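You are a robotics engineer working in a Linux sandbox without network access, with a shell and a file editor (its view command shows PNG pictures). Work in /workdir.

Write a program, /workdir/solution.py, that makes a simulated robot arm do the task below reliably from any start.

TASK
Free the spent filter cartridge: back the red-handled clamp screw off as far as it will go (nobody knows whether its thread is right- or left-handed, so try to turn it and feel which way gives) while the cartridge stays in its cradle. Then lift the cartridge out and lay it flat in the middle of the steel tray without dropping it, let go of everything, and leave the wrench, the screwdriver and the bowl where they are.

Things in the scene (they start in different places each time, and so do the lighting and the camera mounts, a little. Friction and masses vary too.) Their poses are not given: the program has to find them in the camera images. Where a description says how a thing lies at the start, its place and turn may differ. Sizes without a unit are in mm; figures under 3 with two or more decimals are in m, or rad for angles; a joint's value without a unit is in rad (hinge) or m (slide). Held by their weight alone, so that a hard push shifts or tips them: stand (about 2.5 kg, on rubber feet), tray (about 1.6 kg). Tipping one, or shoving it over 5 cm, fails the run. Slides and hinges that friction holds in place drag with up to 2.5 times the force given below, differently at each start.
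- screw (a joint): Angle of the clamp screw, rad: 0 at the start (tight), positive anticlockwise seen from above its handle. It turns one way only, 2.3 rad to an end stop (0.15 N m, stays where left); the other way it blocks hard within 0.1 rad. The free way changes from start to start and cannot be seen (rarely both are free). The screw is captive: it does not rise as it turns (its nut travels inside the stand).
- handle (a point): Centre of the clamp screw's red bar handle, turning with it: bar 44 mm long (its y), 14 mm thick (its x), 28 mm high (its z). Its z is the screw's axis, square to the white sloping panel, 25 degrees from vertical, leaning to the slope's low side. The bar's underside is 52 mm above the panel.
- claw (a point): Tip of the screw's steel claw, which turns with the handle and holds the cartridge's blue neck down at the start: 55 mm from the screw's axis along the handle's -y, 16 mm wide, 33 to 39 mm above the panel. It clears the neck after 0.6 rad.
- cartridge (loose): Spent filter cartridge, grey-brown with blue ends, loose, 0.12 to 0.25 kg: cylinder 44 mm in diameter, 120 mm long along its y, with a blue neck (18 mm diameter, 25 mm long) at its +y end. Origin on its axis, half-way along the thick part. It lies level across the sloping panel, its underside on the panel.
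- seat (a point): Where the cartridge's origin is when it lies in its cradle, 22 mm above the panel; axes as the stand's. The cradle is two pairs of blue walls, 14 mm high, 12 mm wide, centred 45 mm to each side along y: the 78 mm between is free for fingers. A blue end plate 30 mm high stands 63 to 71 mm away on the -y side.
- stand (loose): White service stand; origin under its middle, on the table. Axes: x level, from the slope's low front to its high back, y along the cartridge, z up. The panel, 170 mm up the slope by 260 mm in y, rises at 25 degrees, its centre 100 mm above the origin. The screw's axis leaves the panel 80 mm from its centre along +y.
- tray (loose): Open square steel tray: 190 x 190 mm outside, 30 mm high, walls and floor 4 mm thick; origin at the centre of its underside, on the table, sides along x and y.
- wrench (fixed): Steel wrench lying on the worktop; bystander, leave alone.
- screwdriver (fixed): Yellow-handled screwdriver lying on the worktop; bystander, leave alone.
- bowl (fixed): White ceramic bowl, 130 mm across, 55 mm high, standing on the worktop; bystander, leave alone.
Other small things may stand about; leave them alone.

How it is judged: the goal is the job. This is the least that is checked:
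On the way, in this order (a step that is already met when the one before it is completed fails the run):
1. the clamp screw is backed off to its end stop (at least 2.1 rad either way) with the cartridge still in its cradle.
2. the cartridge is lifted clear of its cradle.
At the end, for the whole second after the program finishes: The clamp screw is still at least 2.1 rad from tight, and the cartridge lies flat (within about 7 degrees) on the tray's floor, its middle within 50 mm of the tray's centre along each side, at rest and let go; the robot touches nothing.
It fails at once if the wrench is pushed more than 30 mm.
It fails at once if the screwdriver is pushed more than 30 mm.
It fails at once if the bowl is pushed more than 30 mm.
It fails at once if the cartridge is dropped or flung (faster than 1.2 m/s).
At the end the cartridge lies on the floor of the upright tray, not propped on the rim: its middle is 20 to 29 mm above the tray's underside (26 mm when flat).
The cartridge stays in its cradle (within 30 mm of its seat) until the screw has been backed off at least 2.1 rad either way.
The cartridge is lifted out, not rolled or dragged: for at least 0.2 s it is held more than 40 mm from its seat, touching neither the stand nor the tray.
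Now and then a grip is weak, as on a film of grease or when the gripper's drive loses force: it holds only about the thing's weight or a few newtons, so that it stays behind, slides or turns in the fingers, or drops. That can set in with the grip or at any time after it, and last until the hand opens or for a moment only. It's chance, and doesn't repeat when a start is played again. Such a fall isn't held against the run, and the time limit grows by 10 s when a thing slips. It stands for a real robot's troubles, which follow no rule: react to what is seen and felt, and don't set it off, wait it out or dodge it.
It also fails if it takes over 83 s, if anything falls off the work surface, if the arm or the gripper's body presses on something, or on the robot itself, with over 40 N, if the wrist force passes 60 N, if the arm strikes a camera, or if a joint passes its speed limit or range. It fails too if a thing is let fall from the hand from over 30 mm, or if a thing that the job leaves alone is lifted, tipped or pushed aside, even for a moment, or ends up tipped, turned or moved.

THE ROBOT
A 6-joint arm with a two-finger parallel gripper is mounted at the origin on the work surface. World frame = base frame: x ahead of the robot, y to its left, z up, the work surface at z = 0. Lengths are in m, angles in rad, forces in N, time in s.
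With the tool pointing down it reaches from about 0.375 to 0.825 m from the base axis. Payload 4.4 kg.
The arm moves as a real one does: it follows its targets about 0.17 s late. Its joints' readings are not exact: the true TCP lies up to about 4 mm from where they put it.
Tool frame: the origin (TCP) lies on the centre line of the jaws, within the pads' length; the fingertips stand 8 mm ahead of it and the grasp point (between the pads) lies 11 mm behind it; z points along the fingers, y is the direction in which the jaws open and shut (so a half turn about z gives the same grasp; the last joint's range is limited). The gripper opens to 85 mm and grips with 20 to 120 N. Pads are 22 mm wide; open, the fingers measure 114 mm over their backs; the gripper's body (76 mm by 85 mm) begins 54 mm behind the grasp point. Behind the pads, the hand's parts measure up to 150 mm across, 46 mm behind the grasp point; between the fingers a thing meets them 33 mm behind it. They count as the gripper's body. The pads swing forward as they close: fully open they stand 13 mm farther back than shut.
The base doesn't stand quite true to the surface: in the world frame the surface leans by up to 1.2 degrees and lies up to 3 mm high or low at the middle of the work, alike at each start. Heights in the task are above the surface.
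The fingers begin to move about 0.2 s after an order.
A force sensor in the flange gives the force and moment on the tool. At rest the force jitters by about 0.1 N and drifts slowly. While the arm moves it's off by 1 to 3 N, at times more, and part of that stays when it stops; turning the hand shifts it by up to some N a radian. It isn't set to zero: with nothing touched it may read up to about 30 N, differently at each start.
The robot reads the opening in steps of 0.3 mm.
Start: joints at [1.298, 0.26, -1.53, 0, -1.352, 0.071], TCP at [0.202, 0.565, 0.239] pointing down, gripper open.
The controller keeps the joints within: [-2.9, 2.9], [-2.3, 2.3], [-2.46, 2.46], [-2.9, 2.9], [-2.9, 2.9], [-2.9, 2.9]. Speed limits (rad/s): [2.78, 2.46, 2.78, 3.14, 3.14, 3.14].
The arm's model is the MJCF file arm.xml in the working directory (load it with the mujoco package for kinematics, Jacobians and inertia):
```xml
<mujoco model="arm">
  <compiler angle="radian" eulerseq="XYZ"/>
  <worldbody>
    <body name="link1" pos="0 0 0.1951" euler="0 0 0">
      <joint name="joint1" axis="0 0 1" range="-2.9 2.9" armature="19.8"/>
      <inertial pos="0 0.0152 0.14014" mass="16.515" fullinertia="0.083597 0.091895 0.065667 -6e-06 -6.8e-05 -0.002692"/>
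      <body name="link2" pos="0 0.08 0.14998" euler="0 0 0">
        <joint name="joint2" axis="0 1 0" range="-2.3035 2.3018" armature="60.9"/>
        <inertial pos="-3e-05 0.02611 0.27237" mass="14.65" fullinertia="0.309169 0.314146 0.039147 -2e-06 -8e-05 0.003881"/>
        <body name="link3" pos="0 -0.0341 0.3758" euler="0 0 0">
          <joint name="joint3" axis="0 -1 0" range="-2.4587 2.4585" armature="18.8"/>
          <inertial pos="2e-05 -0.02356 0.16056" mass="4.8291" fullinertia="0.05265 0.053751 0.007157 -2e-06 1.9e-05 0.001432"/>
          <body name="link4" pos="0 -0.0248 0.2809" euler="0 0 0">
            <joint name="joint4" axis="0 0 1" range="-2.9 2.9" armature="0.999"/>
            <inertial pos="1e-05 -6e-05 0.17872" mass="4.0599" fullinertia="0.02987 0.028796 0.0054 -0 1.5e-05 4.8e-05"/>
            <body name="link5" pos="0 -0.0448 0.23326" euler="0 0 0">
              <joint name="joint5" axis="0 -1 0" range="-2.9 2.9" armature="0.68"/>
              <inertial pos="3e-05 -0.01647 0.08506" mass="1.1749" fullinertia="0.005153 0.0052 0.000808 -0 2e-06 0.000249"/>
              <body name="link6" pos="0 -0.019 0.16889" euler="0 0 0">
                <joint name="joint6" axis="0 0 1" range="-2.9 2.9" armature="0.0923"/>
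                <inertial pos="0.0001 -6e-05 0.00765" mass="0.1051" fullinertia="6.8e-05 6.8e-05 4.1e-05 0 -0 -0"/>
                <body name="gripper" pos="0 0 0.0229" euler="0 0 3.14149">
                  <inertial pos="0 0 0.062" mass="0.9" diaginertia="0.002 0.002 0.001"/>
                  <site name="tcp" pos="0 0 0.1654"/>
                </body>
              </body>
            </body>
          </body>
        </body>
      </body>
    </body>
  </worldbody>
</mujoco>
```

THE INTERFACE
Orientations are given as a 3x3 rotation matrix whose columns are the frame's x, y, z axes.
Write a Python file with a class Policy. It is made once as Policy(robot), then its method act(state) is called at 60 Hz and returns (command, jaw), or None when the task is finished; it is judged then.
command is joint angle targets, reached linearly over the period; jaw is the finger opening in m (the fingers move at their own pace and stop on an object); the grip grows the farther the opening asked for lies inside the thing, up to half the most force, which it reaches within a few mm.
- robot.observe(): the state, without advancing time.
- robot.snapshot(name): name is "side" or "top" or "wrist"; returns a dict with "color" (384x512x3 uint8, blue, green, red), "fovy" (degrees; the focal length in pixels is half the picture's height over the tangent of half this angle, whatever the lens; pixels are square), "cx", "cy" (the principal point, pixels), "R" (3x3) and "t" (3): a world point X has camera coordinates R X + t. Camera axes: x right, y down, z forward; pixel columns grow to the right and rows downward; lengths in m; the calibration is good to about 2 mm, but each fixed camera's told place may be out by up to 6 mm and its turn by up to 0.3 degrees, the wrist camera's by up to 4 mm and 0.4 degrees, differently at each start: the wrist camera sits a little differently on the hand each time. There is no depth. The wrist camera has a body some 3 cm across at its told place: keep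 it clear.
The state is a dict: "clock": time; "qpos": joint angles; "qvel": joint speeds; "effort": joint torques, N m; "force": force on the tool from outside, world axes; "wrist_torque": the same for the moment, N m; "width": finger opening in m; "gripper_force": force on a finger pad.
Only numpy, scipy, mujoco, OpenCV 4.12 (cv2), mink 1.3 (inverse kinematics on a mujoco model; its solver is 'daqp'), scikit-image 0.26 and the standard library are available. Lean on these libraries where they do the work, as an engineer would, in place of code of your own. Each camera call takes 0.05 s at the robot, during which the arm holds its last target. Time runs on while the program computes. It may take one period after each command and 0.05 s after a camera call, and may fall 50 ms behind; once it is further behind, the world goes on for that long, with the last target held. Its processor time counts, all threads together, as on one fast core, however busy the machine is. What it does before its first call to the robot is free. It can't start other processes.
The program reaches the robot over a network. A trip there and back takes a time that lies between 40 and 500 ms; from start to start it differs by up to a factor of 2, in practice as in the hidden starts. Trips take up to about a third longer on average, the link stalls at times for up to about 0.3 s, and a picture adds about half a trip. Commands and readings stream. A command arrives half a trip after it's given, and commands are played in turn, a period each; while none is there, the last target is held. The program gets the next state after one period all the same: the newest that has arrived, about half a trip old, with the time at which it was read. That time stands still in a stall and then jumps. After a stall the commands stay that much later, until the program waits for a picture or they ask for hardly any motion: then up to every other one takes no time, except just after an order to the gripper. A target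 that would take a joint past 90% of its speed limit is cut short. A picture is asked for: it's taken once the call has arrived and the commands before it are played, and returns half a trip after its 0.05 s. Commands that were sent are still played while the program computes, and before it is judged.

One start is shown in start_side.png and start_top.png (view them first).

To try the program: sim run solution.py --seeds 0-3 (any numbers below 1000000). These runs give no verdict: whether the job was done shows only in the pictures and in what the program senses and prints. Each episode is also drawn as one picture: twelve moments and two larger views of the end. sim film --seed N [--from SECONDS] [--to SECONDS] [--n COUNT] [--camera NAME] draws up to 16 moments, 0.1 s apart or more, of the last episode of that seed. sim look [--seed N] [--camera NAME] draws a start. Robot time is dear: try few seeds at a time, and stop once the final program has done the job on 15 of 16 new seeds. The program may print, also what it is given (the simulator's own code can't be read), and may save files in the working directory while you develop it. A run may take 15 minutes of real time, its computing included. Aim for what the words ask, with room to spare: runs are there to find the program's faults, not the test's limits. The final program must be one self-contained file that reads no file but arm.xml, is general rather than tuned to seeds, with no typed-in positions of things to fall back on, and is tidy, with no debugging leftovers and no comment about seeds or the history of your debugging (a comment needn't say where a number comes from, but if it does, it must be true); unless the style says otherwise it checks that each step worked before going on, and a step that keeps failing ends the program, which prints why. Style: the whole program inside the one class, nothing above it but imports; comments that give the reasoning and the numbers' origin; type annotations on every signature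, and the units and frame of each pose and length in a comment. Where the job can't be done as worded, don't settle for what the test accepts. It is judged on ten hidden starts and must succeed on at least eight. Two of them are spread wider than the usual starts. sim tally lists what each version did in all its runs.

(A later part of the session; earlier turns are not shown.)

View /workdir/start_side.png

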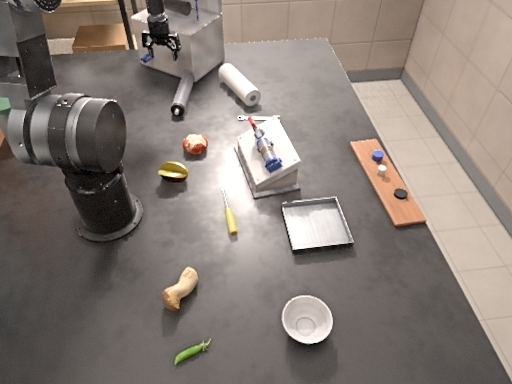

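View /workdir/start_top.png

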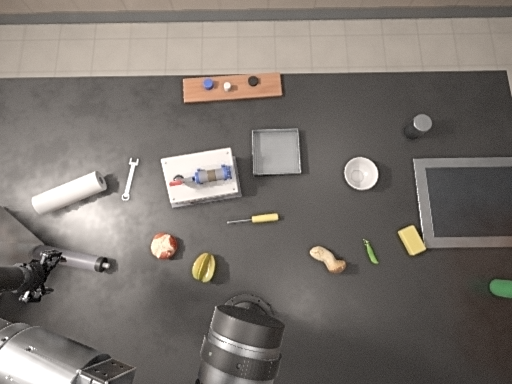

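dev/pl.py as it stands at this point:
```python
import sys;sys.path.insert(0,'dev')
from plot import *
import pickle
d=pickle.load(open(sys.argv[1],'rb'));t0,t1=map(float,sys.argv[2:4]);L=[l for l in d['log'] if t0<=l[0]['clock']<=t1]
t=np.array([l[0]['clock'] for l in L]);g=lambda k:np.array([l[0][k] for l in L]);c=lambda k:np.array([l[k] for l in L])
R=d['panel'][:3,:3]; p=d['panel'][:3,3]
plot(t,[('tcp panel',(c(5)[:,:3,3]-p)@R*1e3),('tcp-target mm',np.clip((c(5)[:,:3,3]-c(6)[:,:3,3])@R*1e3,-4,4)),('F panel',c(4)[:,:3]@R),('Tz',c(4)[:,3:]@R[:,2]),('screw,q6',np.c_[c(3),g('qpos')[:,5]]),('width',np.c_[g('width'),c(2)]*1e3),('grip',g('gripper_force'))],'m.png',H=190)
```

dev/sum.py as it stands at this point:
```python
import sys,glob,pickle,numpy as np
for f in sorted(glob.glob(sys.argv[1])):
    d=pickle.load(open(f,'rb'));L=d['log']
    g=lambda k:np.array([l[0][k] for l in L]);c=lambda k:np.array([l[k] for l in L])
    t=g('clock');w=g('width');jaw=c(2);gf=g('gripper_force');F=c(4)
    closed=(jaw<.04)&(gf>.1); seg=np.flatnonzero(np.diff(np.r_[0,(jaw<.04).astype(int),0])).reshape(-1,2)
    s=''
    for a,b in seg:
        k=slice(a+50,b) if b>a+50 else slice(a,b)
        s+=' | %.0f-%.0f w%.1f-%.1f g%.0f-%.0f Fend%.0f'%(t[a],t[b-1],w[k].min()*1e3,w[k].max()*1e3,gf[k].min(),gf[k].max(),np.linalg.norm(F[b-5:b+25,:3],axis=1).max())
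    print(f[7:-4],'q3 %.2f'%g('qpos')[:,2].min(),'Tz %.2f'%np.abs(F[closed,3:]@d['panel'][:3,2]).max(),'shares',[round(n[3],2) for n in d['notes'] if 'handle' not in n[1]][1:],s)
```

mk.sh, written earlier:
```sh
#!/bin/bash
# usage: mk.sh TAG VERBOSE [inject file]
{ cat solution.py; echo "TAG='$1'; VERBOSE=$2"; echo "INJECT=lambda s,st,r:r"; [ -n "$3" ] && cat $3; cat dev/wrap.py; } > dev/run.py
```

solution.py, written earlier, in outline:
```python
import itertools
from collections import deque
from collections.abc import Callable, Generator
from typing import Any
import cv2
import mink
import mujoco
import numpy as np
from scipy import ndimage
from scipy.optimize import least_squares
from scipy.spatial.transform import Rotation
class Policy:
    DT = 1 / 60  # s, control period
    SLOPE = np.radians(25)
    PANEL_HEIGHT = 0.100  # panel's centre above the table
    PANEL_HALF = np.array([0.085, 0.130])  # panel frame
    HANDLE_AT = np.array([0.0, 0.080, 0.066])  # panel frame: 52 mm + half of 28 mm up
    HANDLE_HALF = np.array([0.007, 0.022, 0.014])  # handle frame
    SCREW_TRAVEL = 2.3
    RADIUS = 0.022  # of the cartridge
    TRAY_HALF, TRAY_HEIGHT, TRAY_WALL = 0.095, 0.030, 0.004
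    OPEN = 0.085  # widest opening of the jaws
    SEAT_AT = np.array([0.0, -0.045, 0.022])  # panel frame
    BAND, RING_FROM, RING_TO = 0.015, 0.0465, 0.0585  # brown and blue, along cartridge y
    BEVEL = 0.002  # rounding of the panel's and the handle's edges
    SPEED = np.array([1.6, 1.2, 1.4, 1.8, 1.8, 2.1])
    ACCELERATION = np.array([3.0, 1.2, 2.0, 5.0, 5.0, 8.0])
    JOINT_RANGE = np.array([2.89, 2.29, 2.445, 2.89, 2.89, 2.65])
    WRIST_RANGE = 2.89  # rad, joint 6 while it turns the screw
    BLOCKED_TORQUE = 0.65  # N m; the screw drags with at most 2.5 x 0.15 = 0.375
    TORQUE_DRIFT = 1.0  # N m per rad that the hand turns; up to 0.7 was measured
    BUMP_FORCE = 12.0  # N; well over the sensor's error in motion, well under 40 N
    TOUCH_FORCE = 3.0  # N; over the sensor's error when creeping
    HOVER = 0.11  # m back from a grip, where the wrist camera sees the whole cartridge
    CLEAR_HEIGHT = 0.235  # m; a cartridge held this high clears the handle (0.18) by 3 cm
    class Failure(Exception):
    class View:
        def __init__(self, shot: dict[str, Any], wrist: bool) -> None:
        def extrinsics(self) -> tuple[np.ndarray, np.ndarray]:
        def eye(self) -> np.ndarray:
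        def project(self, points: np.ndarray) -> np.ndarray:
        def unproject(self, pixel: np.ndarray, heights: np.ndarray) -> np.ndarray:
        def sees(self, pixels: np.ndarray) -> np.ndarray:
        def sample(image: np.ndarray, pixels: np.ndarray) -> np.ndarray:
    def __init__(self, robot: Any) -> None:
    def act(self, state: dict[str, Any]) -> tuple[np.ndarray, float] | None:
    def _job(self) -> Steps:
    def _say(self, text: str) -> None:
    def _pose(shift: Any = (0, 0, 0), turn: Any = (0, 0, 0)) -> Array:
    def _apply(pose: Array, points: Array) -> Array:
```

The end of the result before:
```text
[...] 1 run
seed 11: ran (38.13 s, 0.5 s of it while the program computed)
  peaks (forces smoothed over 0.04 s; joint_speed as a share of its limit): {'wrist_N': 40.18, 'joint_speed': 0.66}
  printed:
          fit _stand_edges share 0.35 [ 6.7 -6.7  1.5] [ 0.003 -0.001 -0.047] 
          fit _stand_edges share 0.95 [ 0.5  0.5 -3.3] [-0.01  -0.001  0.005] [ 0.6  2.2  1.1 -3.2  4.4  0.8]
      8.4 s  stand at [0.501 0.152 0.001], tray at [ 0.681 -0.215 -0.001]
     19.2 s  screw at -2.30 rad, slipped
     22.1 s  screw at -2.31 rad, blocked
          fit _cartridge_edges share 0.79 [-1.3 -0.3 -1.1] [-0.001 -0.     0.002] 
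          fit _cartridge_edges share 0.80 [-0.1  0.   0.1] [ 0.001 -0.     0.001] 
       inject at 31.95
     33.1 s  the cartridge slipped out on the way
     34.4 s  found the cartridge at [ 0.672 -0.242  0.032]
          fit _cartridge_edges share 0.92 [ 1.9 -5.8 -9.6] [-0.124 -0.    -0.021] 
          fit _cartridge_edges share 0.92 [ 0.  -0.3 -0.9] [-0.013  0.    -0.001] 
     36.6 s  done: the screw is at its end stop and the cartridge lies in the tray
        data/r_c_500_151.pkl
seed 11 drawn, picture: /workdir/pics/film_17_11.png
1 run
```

```bash
cd /workdir; cat > /tmp/inj.py <<'E'
def INJECT(s,st,r):
    if st['clock']>9.5:
        import pickle; pickle.dump(dict(log=s.log,shots=s.shots,notes=s.notes,panel=s.panel,tray=s.tray,mount=s.mount_error),open('data/p_10.pkl','wb')); return None
    return r
E
sim film --seed 10 --from 11 --to 12.7 --n 8 --camera wrist; dev/mk.sh c 1 /tmp/inj.py; sim run dev/run.py --seeds 10;  python dev/pl.py data/r_c_500_151.pkl 9 36; python dev/sum.py 'data/r_c*' | sed 's/np.float64//g'; ls -t pics | head -3
```

View /workdir/m.png

```text
picture: /workdir/pics/part_0_10.png
seed 10: ran (10.87 s)
  peaks (forces smoothed over 0.04 s; joint_speed as a share of its limit): {'wrist_N': 3.67, 'joint_speed': 0.66}
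  printed:
          tray [ 0.666 -0.22   0.   ] 0.72
          tray [ 0.6668 -0.2189  0.    ] 0.91
          fit _stand_edges share 0.34 [ -2.8 -10.1   7. ] [ 0.002  0.004 -0.046] 
          fit _stand_edges share 0.77 [-0.8  2.  -8.3] [-0.003 -0.005  0.006] [ 2.8  2.7  2.1 -4.4  2.3 -0.2]
          tray [ 0.6748 -0.2176 -0.0051] 0.85
      8.6 s  stand at [ 0.558  0.062 -0.003], tray at [ 0.675 -0.218 -0.005]
seed 10 drawn, picture: /workdir/pics/film_18_10.png
1 run
c_500_151 q3 -2.35 Tz 1.03 shares [(0.95), (0.79), (0.8), (0.92), (0.92)]  | 12-19 w13.1-13.1 g60-64 Fend40 | 20-21 w13.1-13.1 g60-63 Fend10 | 29-33 w35.9-49.9 g0-62 Fend3
c_516_-178 q3 -2.29 Tz 1.25 shares [(0.94), (0.79), (0.8), (0.56), (0.82), (0.81), (0.66), (0.87), (0.87)]  | 11-18 w12.8-12.8 g61-66 Fend24 | 25-28 w35.9-49.9 g0-61 Fend2 | 36-46 w42.5-42.5 g58-61 Fend9
c_536_97 q3 -2.34 Tz 1.16 shares [(0.94), (0.79), (0.77), (0.71), (0.71), (0.77), (0.92), (0.92)]  | 12-14 w12.8-12.8 g61-63 Fend13 | 18-26 w12.8-12.8 g61-64 Fend14 | 33-34 w40.4-49.9 g0-61 Fend2 | 40-50 w42.5-42.5 g56-62 Fend13
film_18_10.png
part_0_10.png
film_17_11.png
```

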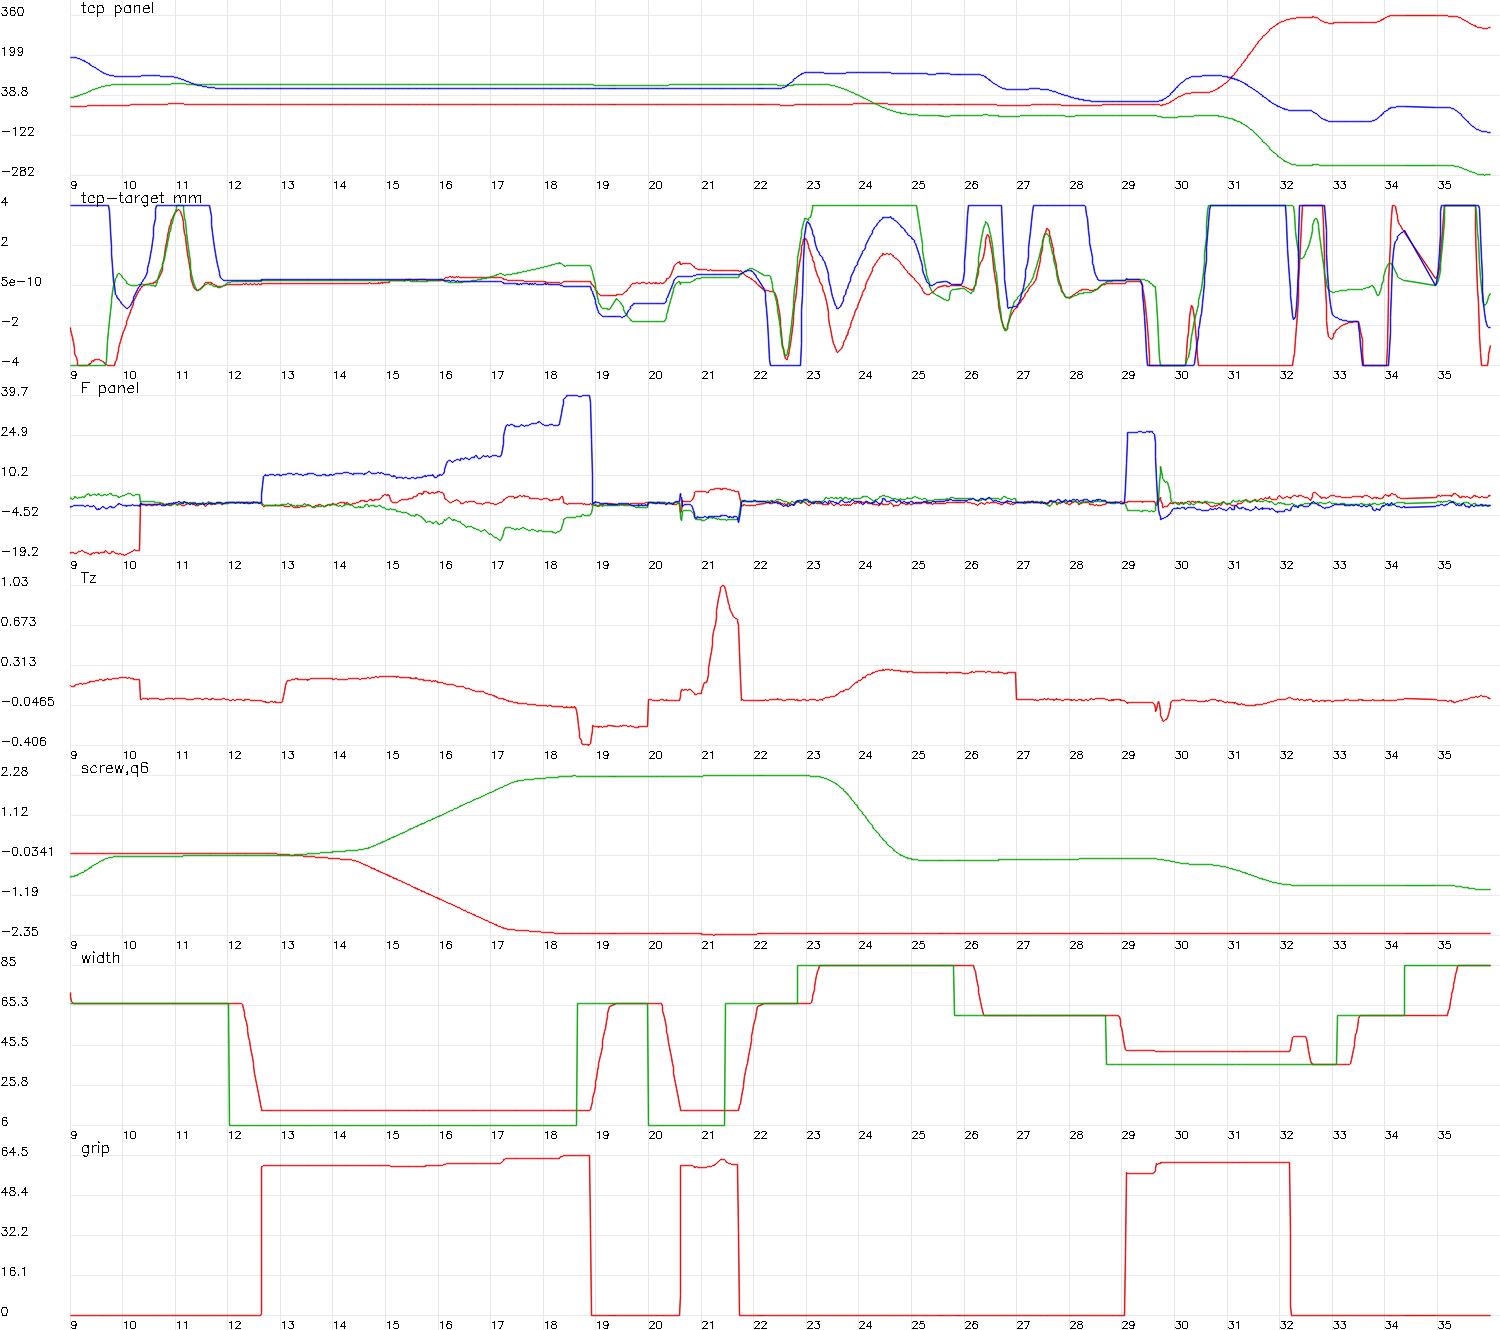

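```bash
cd /workdir; cat > dev/ov.py <<'E'
import sys,glob,pickle; sys.path.insert(0,'.')
from solution import *
def draw(P,v,img,pose,outline):
    im=cv2.resize(img,None,fx=2,fy=2,interpolation=cv2.INTER_CUBIC)
    E=outline(P._apply(np.linalg.inv(pose),v.eye()))
    for e in E:
        for u in v.project(P._apply(pose,e[0])): cv2.circle(im,tuple(np.round(u*2+.5).astype(int)),2,(0,255,0),-1)
    return im
if __name__=='__main__':
    d=pickle.load(open(sys.argv[1],'rb')); P=Policy(None); ims=[]
    for n,t,sh,q in d['shots'][3:5]:
        v=P.View(sh,True); v.error=d['mount']; ims.append(draw(P,v,sh['color'],d['panel'],P._stand_edges))
    cv2.imwrite('m.png',np.hstack(ims))
E
python dev/ov.py data/p_10.pkl
```

View /workdir/m.png

View /workdir/pics/part_0_10.png

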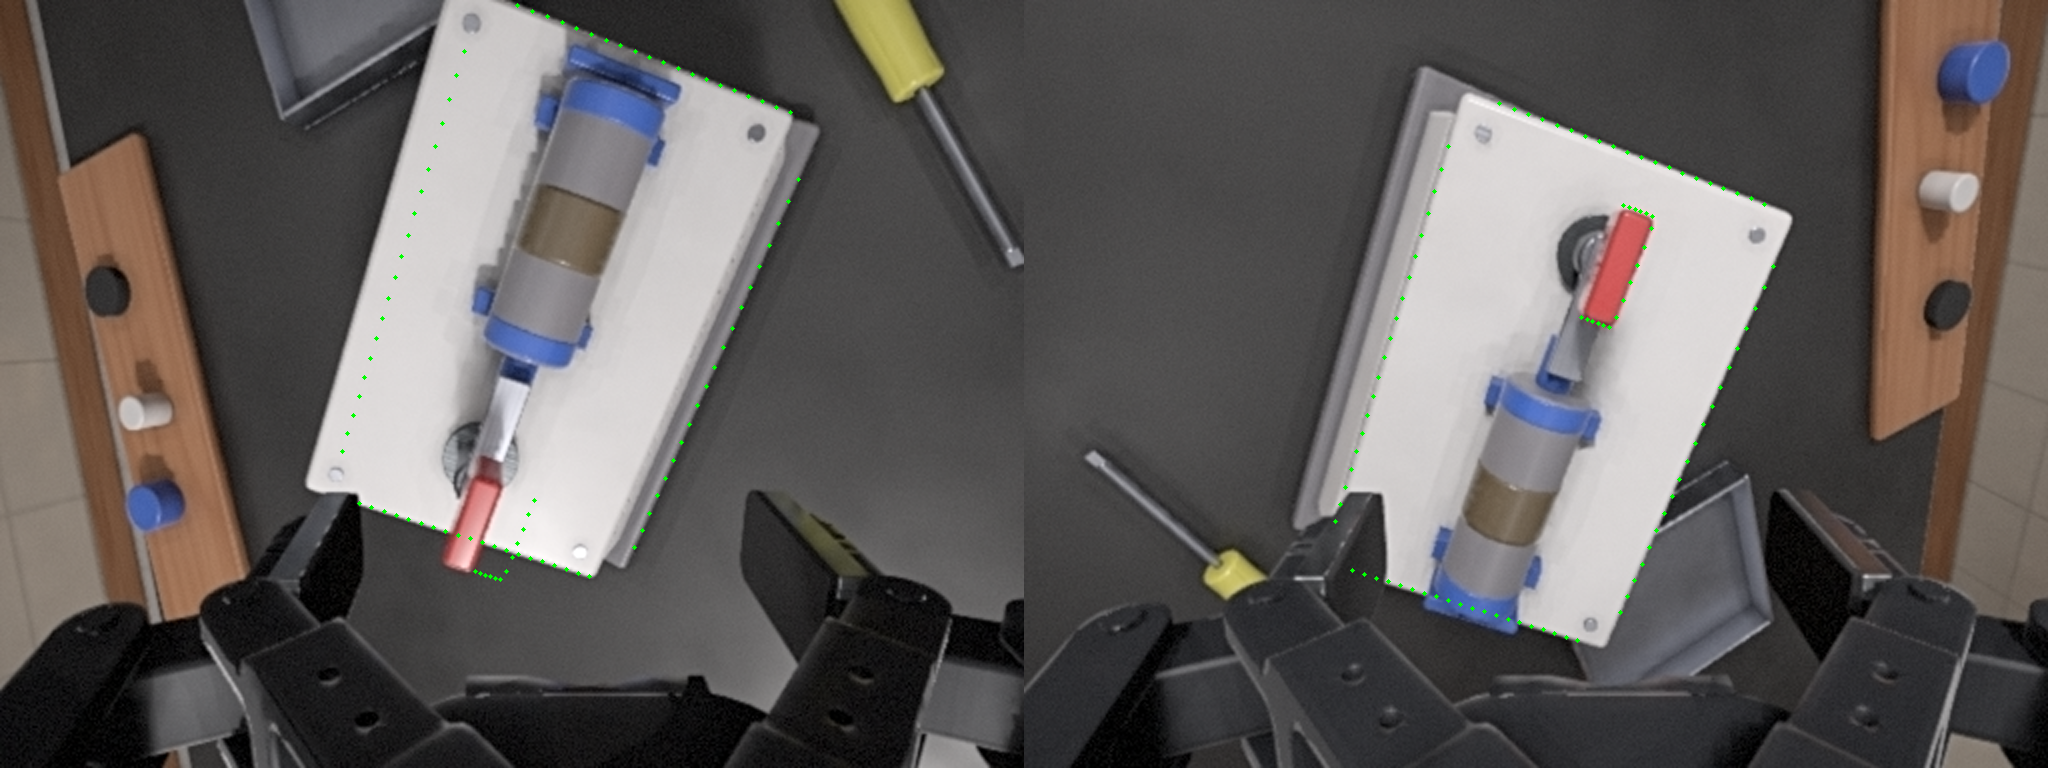

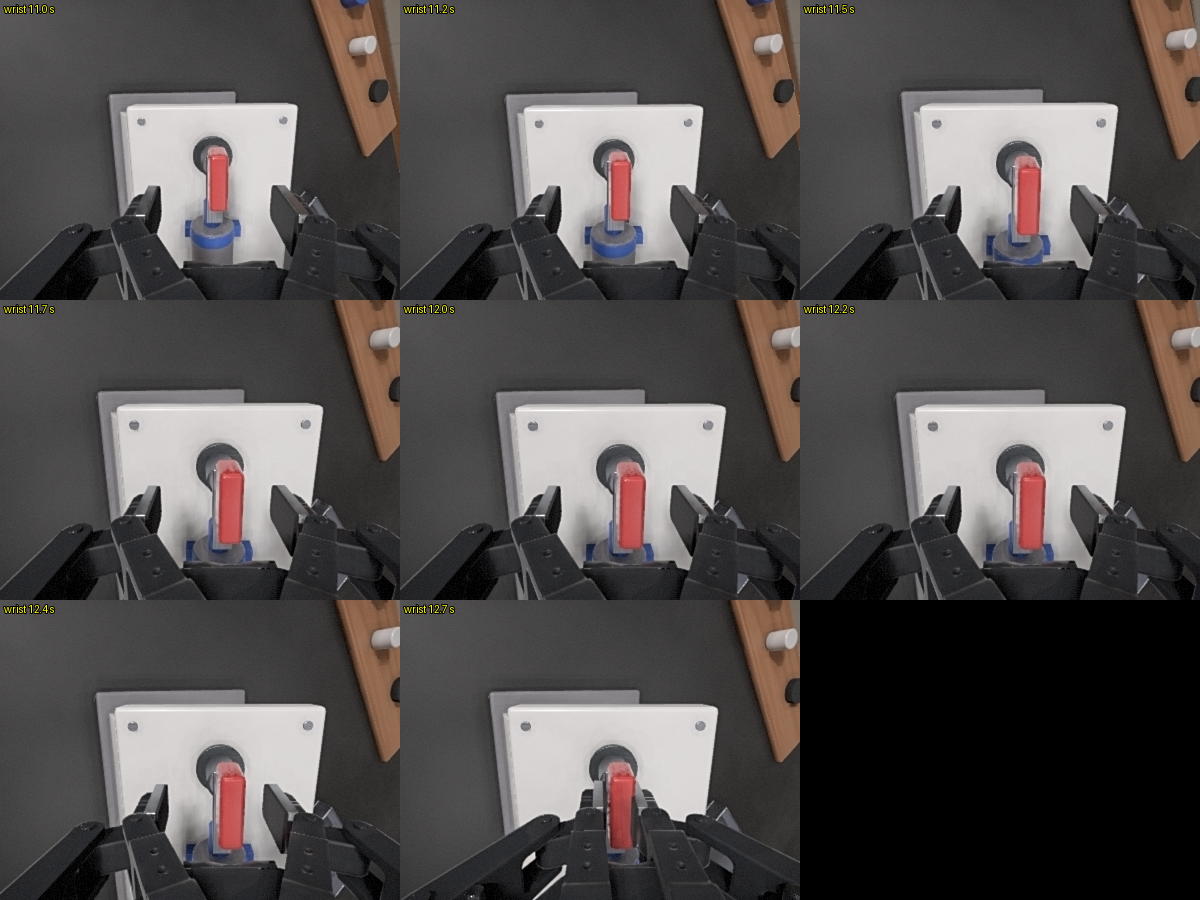

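```bash
cd /workdir; python dev/pl.py data/r_c_536_97.pkl 9 53; cp m.png a.png; python dev/pl.py data/r_c_516_-178.pkl 9 49;  python -c "
import cv2,numpy as np
a,b=cv2.imread('a.png'),cv2.imread('m.png')
cv2.imwrite('m.png',np.vstack([a[190:760],a[950:1140],b[190:760],b[950:1140]]))"
```

View /workdir/m.png

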